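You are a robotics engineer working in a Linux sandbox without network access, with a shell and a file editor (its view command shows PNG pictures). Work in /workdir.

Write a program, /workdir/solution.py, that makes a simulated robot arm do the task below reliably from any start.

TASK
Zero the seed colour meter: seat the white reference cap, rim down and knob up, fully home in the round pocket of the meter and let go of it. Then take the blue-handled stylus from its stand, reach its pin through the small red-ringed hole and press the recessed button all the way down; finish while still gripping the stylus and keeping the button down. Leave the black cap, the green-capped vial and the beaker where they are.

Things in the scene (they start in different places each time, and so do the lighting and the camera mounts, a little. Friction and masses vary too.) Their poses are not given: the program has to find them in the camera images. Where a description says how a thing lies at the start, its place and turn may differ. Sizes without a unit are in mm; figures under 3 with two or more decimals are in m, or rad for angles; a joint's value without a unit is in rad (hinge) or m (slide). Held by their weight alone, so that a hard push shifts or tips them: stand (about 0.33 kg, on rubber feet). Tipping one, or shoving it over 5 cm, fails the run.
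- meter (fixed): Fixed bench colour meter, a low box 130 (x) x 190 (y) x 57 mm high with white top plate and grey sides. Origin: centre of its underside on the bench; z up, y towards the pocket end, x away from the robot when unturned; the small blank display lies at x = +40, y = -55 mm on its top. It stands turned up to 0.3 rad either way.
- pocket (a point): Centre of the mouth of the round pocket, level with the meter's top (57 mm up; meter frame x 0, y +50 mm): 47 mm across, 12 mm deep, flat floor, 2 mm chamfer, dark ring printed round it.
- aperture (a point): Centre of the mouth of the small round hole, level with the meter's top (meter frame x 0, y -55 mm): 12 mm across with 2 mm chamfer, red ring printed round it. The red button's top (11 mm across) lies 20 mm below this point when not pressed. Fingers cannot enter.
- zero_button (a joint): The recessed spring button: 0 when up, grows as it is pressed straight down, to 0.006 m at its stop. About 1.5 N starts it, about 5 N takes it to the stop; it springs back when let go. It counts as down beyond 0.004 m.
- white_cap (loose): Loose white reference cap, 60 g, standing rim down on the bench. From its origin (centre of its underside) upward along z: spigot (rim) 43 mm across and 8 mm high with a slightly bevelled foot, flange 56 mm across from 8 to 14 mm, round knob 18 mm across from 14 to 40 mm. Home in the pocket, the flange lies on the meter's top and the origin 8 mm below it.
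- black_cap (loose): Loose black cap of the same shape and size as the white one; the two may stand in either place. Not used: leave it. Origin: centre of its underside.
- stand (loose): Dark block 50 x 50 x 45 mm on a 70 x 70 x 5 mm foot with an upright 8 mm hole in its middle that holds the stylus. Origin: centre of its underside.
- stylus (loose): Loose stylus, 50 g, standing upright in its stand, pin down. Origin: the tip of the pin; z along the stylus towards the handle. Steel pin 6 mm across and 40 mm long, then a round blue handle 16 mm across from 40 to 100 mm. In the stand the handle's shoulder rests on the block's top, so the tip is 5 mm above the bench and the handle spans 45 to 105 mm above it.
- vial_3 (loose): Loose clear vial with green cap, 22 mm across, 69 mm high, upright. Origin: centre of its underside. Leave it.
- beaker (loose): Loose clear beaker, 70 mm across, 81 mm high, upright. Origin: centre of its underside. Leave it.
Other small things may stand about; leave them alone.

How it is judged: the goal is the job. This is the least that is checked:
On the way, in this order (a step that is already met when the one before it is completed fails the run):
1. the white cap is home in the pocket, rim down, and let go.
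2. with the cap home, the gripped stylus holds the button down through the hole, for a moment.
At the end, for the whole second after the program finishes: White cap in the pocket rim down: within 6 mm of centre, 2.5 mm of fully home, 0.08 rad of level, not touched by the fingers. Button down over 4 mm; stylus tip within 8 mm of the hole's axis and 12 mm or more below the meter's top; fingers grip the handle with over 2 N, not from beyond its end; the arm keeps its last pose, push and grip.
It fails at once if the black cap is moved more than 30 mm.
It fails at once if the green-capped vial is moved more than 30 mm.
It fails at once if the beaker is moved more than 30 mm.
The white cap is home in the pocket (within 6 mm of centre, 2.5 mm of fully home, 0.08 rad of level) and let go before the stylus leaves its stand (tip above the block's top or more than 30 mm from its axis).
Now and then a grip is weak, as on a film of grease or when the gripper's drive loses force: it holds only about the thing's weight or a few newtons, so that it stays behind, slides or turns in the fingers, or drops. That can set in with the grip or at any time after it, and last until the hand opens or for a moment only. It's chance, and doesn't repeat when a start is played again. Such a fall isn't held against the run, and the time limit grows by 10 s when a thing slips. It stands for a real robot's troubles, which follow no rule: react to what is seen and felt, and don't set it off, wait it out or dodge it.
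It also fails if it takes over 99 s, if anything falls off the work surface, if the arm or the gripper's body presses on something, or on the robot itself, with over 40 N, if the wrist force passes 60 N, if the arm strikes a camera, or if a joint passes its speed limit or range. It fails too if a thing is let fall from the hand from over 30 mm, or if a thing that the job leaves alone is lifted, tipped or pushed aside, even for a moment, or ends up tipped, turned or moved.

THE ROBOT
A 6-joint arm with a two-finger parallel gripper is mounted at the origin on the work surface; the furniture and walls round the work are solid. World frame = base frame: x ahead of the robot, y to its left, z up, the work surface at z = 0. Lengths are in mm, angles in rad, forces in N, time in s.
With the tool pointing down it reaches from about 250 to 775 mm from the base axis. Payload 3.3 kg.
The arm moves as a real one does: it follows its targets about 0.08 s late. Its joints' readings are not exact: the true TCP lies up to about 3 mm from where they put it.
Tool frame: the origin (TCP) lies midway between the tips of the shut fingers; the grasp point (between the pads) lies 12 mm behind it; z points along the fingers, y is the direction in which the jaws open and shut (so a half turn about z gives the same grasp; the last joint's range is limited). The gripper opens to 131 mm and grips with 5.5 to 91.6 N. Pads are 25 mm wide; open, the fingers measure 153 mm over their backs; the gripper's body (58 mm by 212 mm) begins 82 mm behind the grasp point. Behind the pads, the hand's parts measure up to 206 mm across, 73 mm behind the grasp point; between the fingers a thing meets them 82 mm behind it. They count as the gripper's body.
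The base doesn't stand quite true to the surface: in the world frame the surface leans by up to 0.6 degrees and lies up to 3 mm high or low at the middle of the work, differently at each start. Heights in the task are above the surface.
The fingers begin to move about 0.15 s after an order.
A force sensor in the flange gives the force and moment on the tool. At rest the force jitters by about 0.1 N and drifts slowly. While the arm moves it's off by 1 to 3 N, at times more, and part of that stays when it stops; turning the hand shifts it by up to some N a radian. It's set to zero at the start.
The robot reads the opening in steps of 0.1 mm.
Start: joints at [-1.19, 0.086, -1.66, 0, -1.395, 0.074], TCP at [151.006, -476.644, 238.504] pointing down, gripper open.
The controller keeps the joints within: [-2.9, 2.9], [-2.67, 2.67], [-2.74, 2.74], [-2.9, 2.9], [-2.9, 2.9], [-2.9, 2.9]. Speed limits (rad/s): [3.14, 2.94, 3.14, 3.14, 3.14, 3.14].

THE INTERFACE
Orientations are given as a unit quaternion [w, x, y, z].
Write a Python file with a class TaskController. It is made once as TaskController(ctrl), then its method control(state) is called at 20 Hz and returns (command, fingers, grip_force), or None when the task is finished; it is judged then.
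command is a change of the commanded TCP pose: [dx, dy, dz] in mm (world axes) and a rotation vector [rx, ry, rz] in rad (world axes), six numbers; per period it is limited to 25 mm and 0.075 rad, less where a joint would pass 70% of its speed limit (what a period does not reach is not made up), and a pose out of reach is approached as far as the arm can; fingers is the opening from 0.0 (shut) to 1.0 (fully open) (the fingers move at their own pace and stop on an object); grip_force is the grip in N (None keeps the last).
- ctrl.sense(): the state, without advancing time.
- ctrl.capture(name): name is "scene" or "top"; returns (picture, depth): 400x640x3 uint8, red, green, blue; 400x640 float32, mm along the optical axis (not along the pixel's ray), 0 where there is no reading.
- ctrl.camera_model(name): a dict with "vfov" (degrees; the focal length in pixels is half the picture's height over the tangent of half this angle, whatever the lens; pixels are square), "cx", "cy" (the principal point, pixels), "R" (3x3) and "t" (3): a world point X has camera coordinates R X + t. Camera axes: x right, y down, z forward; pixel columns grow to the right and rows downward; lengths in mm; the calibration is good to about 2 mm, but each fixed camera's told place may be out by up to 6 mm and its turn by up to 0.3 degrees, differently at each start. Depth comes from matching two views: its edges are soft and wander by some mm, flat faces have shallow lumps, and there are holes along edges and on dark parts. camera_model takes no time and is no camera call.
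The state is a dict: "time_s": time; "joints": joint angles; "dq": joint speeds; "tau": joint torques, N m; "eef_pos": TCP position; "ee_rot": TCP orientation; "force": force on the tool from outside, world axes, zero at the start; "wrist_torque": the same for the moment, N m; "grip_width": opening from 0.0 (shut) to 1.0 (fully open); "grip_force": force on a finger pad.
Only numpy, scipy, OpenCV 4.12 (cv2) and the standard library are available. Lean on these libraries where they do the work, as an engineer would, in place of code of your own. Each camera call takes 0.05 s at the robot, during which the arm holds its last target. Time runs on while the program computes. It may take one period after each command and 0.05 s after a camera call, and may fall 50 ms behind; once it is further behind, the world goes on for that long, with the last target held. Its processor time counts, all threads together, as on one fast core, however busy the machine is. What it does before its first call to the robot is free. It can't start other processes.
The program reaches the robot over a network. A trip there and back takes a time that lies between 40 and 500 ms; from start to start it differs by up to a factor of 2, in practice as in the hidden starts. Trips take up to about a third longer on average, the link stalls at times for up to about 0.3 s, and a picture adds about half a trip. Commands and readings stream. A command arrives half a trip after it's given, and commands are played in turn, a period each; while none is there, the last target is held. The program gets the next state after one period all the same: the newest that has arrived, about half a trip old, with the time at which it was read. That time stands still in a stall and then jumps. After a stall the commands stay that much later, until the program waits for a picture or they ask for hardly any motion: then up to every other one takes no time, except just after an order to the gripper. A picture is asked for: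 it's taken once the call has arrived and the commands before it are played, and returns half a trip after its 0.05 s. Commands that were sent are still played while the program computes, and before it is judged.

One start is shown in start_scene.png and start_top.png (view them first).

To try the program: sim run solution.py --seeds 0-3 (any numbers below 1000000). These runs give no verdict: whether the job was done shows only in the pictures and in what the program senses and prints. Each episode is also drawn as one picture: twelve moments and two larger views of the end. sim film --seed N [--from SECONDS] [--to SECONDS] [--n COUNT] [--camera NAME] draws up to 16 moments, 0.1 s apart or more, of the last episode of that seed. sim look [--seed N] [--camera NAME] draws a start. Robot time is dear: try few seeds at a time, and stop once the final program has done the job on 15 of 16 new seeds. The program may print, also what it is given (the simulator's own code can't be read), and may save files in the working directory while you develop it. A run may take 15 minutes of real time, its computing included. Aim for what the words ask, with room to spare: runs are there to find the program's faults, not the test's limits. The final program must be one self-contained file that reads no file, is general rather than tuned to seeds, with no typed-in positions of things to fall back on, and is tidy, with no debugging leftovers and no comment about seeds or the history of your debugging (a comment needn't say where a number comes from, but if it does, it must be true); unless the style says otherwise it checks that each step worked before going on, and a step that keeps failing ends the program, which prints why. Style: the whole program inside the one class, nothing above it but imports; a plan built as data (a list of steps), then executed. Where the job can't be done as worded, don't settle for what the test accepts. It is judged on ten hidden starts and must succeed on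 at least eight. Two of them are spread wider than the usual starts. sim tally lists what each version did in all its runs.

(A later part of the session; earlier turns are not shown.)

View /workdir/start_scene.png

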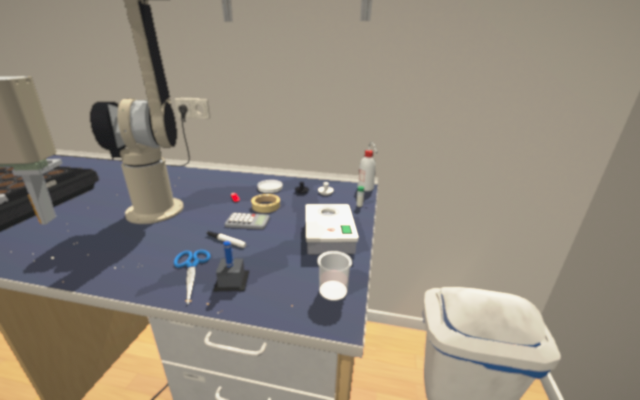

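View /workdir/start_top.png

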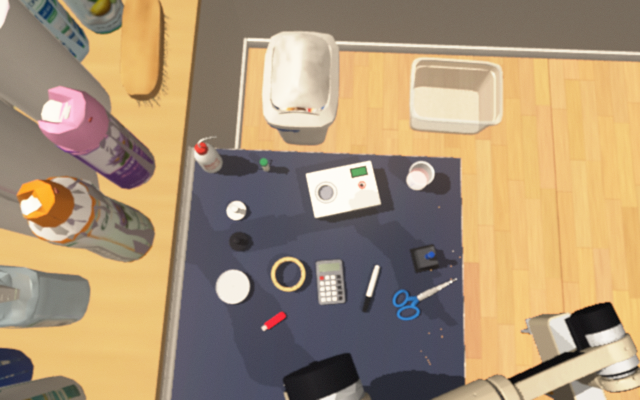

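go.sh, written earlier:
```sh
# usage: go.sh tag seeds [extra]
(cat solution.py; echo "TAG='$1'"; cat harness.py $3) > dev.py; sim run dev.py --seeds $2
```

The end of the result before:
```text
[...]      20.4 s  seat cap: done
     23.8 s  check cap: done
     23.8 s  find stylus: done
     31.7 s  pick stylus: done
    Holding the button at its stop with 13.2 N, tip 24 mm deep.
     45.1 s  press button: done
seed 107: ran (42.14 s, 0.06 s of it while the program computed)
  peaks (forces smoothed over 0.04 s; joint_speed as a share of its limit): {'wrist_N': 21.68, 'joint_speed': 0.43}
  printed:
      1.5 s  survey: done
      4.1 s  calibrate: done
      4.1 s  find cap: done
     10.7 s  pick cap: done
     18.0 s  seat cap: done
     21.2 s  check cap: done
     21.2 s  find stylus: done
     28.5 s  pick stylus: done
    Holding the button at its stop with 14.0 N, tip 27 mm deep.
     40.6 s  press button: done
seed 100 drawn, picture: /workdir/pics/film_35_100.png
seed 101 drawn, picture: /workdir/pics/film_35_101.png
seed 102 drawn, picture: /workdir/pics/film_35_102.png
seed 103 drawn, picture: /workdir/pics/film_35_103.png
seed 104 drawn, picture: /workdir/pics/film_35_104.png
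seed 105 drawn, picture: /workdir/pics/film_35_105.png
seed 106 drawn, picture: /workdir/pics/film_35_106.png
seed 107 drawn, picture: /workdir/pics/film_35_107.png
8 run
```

```bash
cd /workdir; sim run solution.py --seeds 108-115 | grep -v -E "(survey|calibrate|find cap|find stylus|pick cap|pick stylus): done"; python3 - <<'E'
import cv2,glob,numpy as np
for n,r in (('m1',range(100,108)),('m2',range(108,116))):
    T=[]
    for s in r:
        a=cv2.imread(sorted(glob.glob(f'pics/film_*_{s}.png'))[-1])
        x=np.hstack([cv2.resize(a[75:190,85:200],(300,300),interpolation=2),a[800:1100,140:480],cv2.resize(a[825:1055,770:1000],(300,300),interpolation=2)]); cv2.putText(x,str(s),(5,20),0,.7,(0,255,255),2); T.append(x)
    cv2.imwrite(f'pics/{n}.png',np.hstack([np.vstack(T[:4]),np.vstack(T[4:])]))
E
sim tally | tail -15
```

View /workdir/pics/m1.png

View /workdir/pics/m2.png

```text
seed 108: ran (47.85 s, 0.06 s of it while the program computed)
  peaks (forces smoothed over 0.04 s; joint_speed as a share of its limit): {'wrist_N': 21.38, 'joint_speed': 0.45}
  printed:
     19.6 s  seat cap: done
     22.9 s  check cap: done
    Holding the button at its stop with 17.6 N, tip 27 mm deep.
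     46.3 s  press button: done
seed 109: ran (52.82 s, 0.05 s of it while the program computed)
  peaks (forces smoothed over 0.04 s; joint_speed as a share of its limit): {'wrist_N': 15.35, 'joint_speed': 0.47}
  printed:
      9.6 s  pick cap: the grip has fallen to 1.3 N
     28.8 s  seat cap: done
     32.0 s  check cap: done
    Holding the button at its stop with 11.9 N, tip 25 mm deep.
     51.4 s  press button: done
seed 110: ran (43.1 s, 0.11 s of it while the program computed)
  peaks (forces smoothed over 0.04 s; joint_speed as a share of its limit): {'wrist_N': 15.24, 'joint_speed': 0.4}
  printed:
     19.0 s  seat cap: done
     22.7 s  check cap: done
    Holding the button at its stop with 13.3 N, tip 26 mm deep.
     41.6 s  press button: done
seed 111: ran (41.73 s, 0.1 s of it while the program computed)
  peaks (forces smoothed over 0.04 s; joint_speed as a share of its limit): {'wrist_N': 19.55, 'joint_speed': 0.43}
  printed:
     19.7 s  seat cap: done
     22.9 s  check cap: done
    Holding the button at its stop with 14.4 N, tip 27 mm deep.
     40.3 s  press button: done
seed 112: ran (46.01 s, 0.05 s of it while the program computed)
  peaks (forces smoothed over 0.04 s; joint_speed as a share of its limit): {'wrist_N': 16.0, 'joint_speed': 0.44}
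  printed:
     19.8 s  seat cap: done
     23.0 s  check cap: done
    Holding the button at its stop with 13.3 N, tip 27 mm deep.
     44.5 s  press button: done
seed 113: ran (42.82 s, 0.05 s of it while the program computed)
  peaks (forces smoothed over 0.04 s; joint_speed as a share of its limit): {'wrist_N': 17.1, 'joint_speed': 0.43}
  printed:
     19.2 s  seat cap: done
     22.1 s  check cap: done
    Holding the button at its stop with 15.3 N, tip 27 mm deep.
     41.3 s  press button: done
seed 114: ran (41.89 s, 0.12 s of it while the program computed)
  peaks (forces smoothed over 0.04 s; joint_speed as a share of its limit): {'wrist_N': 22.93, 'joint_speed': 0.41}
  printed:
     18.8 s  seat cap: done
     21.9 s  check cap: done
    Holding the button at its stop with 15.1 N, tip 27 mm deep.
     40.4 s  press button: done
seed 115: ran (47.89 s, 0.11 s of it while the program computed)
  peaks (forces smoothed over 0.04 s; joint_speed as a share of its limit): {'wrist_N': 21.69, 'joint_speed': 0.44}
  printed:
     19.6 s  seat cap: done
     22.9 s  check cap: done
    Holding the button at its stop with 16.4 N, tip 26 mm deep.
     46.3 s  press button: done
seed 108 drawn, picture: /workdir/pics/film_43_108.png
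seed 109 drawn, picture: /workdir/pics/film_43_109.png
seed 110 drawn, picture: /workdir/pics/film_43_110.png
seed 111 drawn, picture: /workdir/pics/film_43_111.png
seed 112 drawn, picture: /workdir/pics/film_43_112.png
seed 113 drawn, picture: /workdir/pics/film_43_113.png
seed 114 drawn, picture: /workdir/pics/film_43_114.png
seed 115 drawn, picture: /workdir/pics/film_43_115.png
8 run
version 1, grab.py: 4 runs, on seeds 0-3; peak wrist force 0 N, highest fall 0 mm, largest shift of a thing to be left alone 0 mm
version 2, ex1.py: 1 runs, on seeds 0; peak wrist force 15 N, highest fall 0 mm, largest shift of a thing to be left alone 0 mm
version 3, dev.py: 4 runs, on seeds 0-3; peak wrist force 63 N, highest fall 0 mm, largest shift of a thing to be left alone 2 mm
version 4, dev.py: 6 runs, on seeds 3-8; peak wrist force 22 N, highest fall 0 mm, largest shift of a thing to be left alone 2 mm
version 5, dev.py: 2 runs, on seeds 8-9; peak wrist force 26 N, highest fall 12 mm, largest shift of a thing to be left alone 0 mm
version 6, dev.py: 3 runs, on seeds 0-2; peak wrist force 24 N, highest fall 78 mm, largest shift of a thing to be left alone 0 mm
version 7, dev.py: 1 runs, on seeds 1; peak wrist force 18 N, highest fall 78 mm, largest shift of a thing to be left alone 0 mm
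version 8, dev.py: 2 runs, on seeds 10-11; peak wrist force 24 N, highest fall 16 mm, largest shift of a thing to be left alone 3 mm
version 9, dev.py: 2 runs, on seeds 7-8; peak wrist force 19 N, highest fall 63 mm, largest shift of a thing to be left alone 0 mm
version 10, dev.py: 2 runs, on seeds 10-11; peak wrist force 24 N, highest fall 14 mm, largest shift of a thing to be left alone 0 mm
version 11, solution.py as it stands: 16 runs, on seeds 100-115; peak wrist force 24 N, highest fall 10 mm, largest shift of a thing to be left alone 1 mm
```

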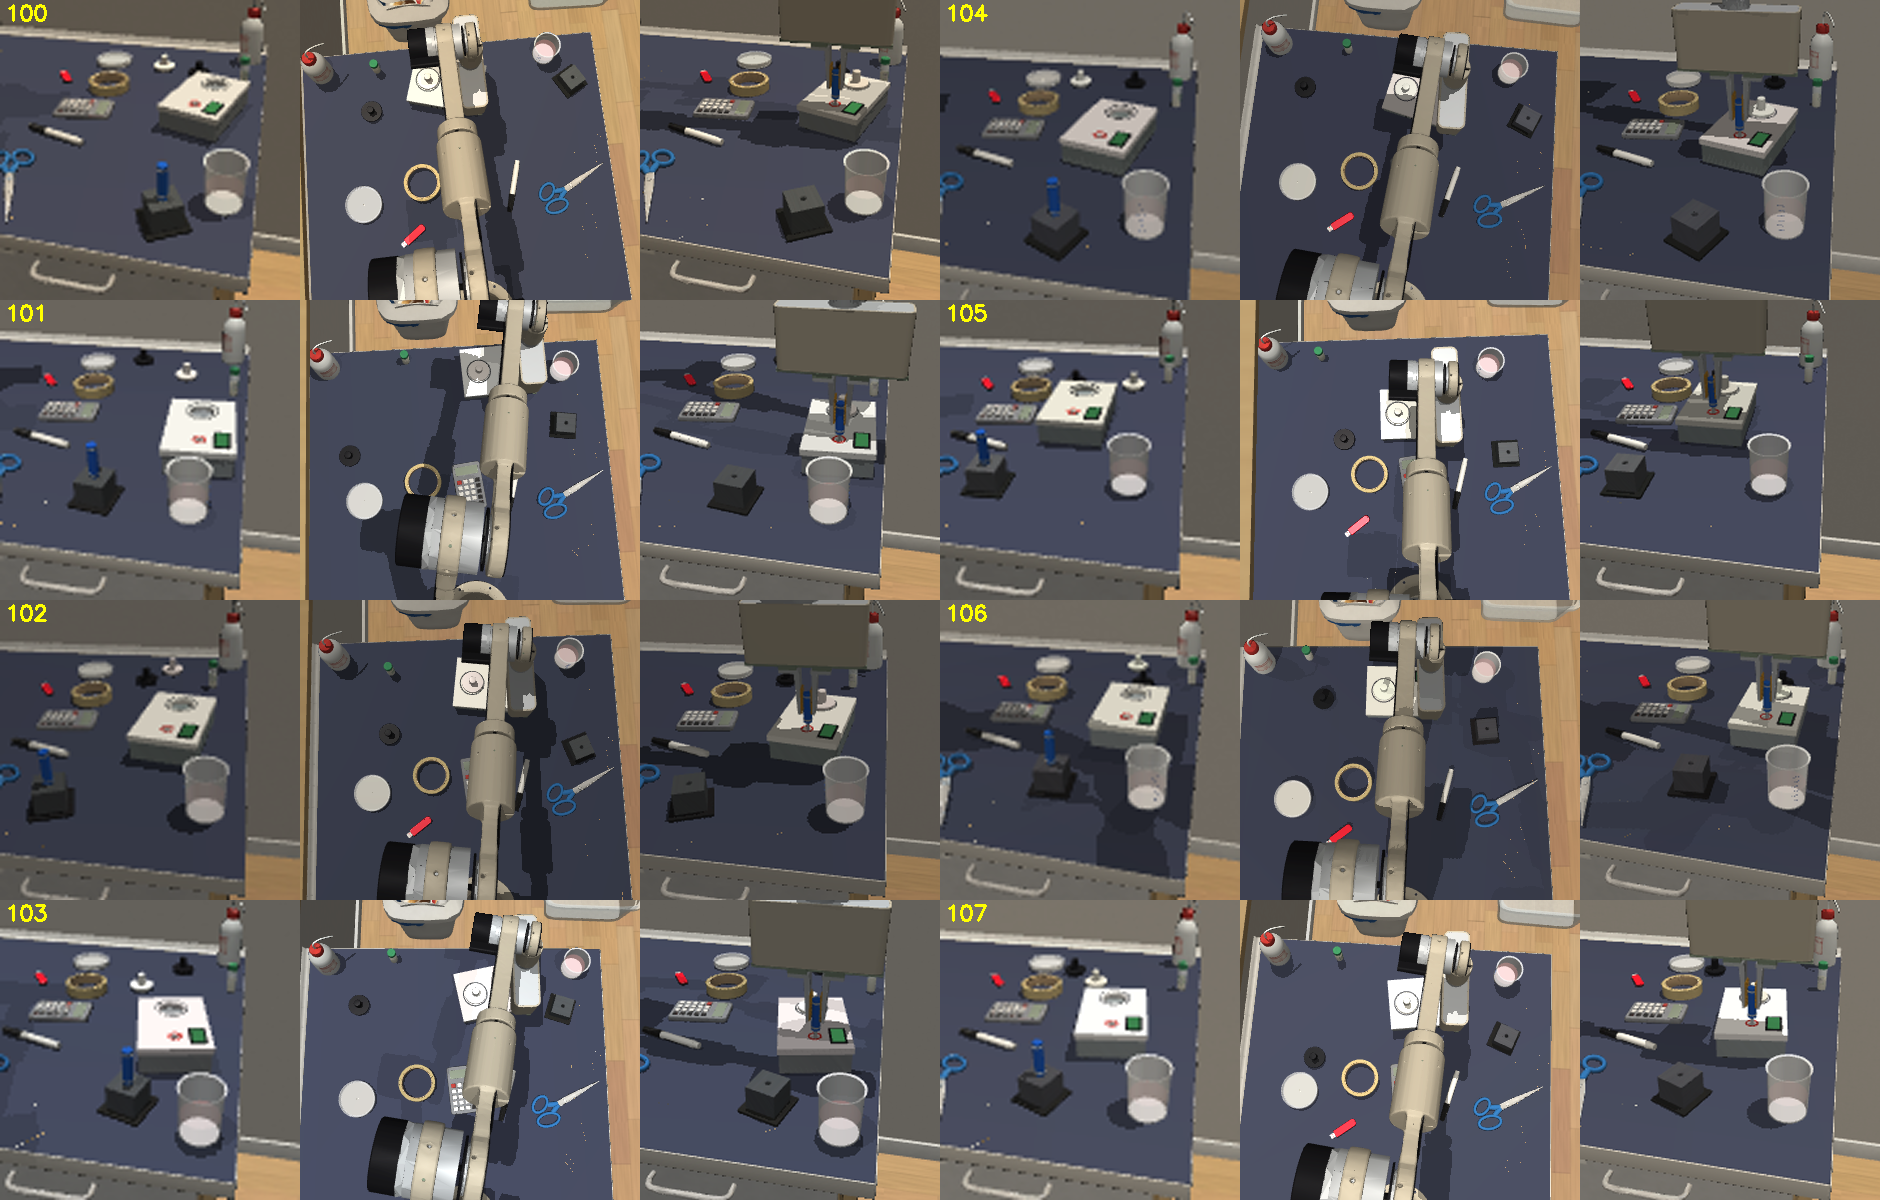

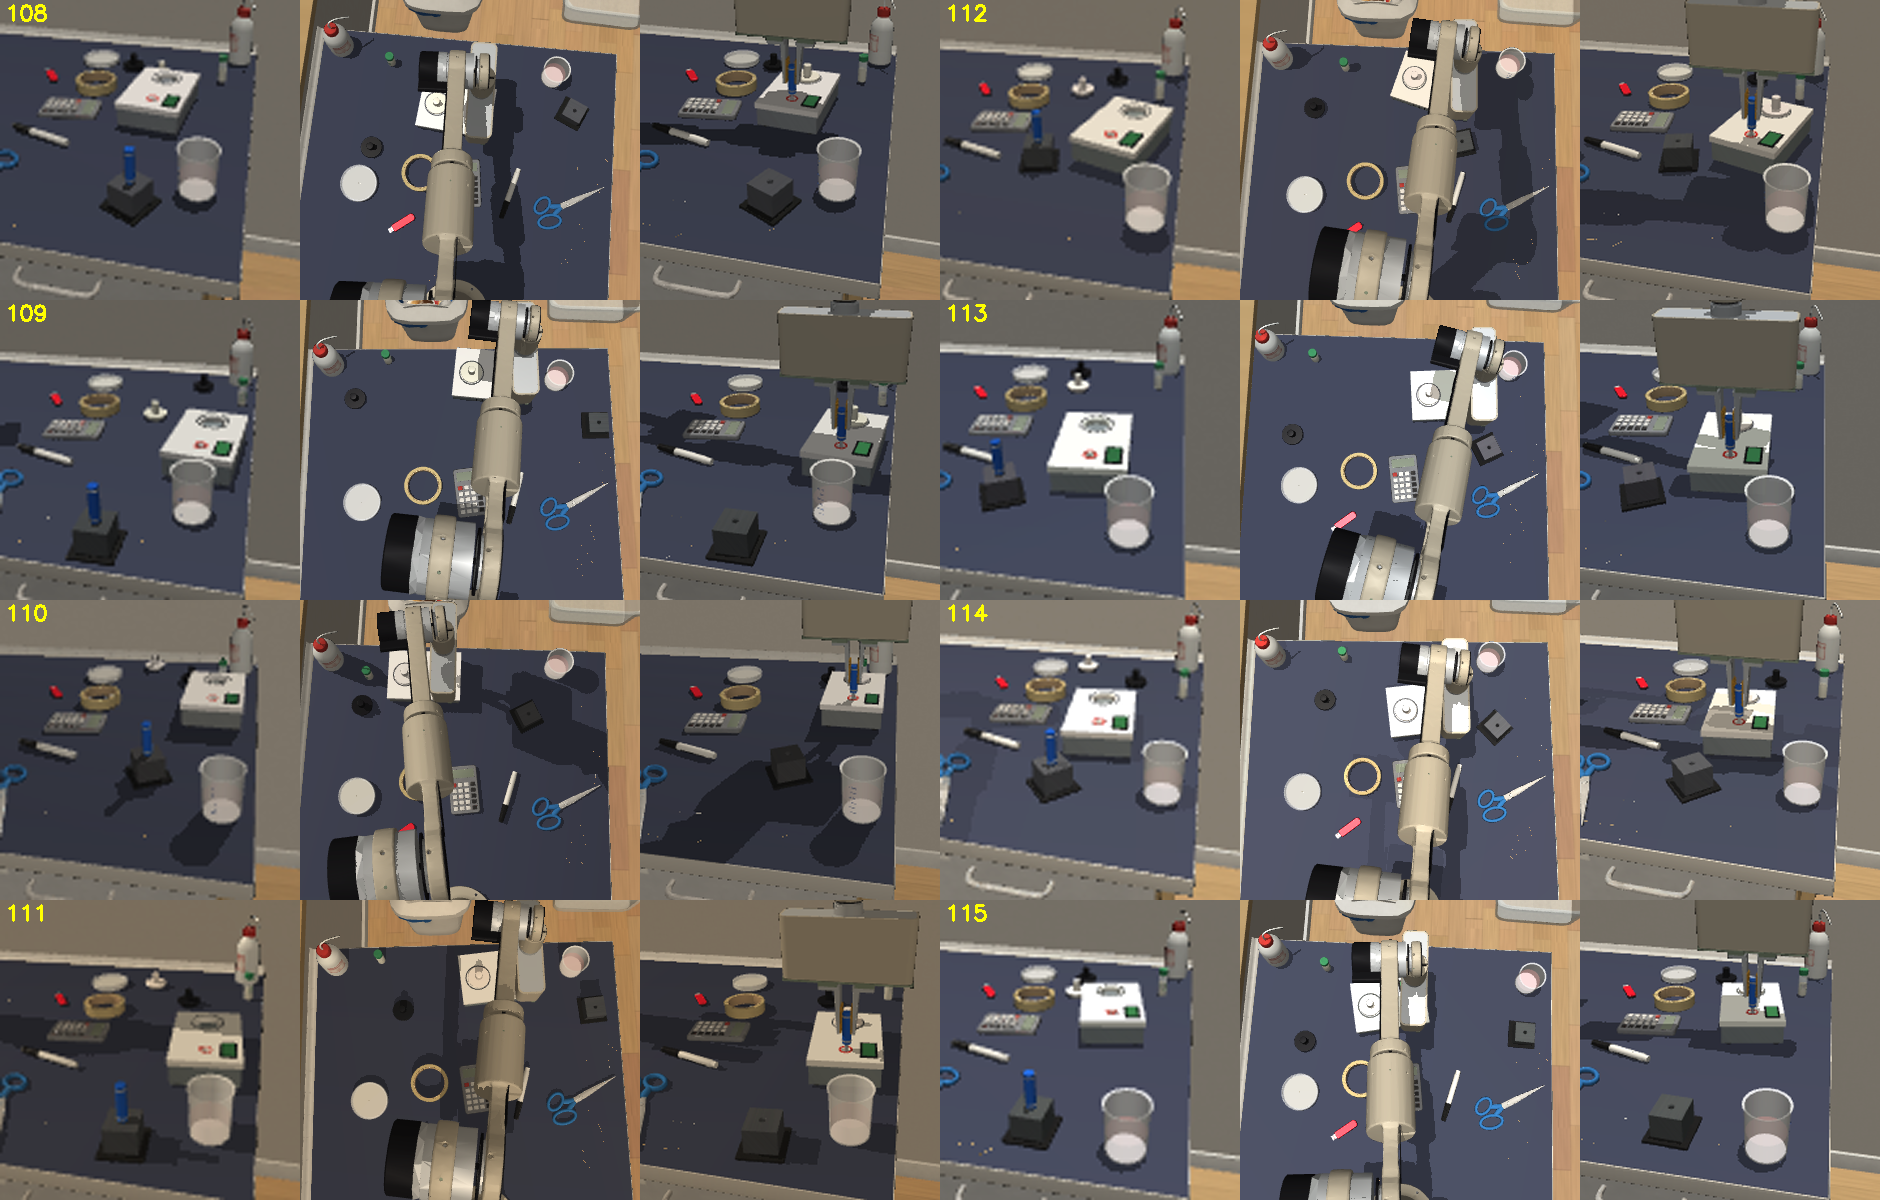

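```bash
cd /workdir; rm -rf data __pycache__ grab.py ex1.py v.py v[2-4].py off.py o[0-9]*.py rp.py lg.py ed.py dev.py i.py inj[12].py probe.py harness.py go.sh; ls; sim tally | tail -1
```

```text
pics
solution.py
start_scene.png
start_top.png
version 11, solution.py as it stands: 16 runs, on seeds 100-115; peak wrist force 24 N, highest fall 10 mm, largest shift of a thing to be left alone 1 mm
```

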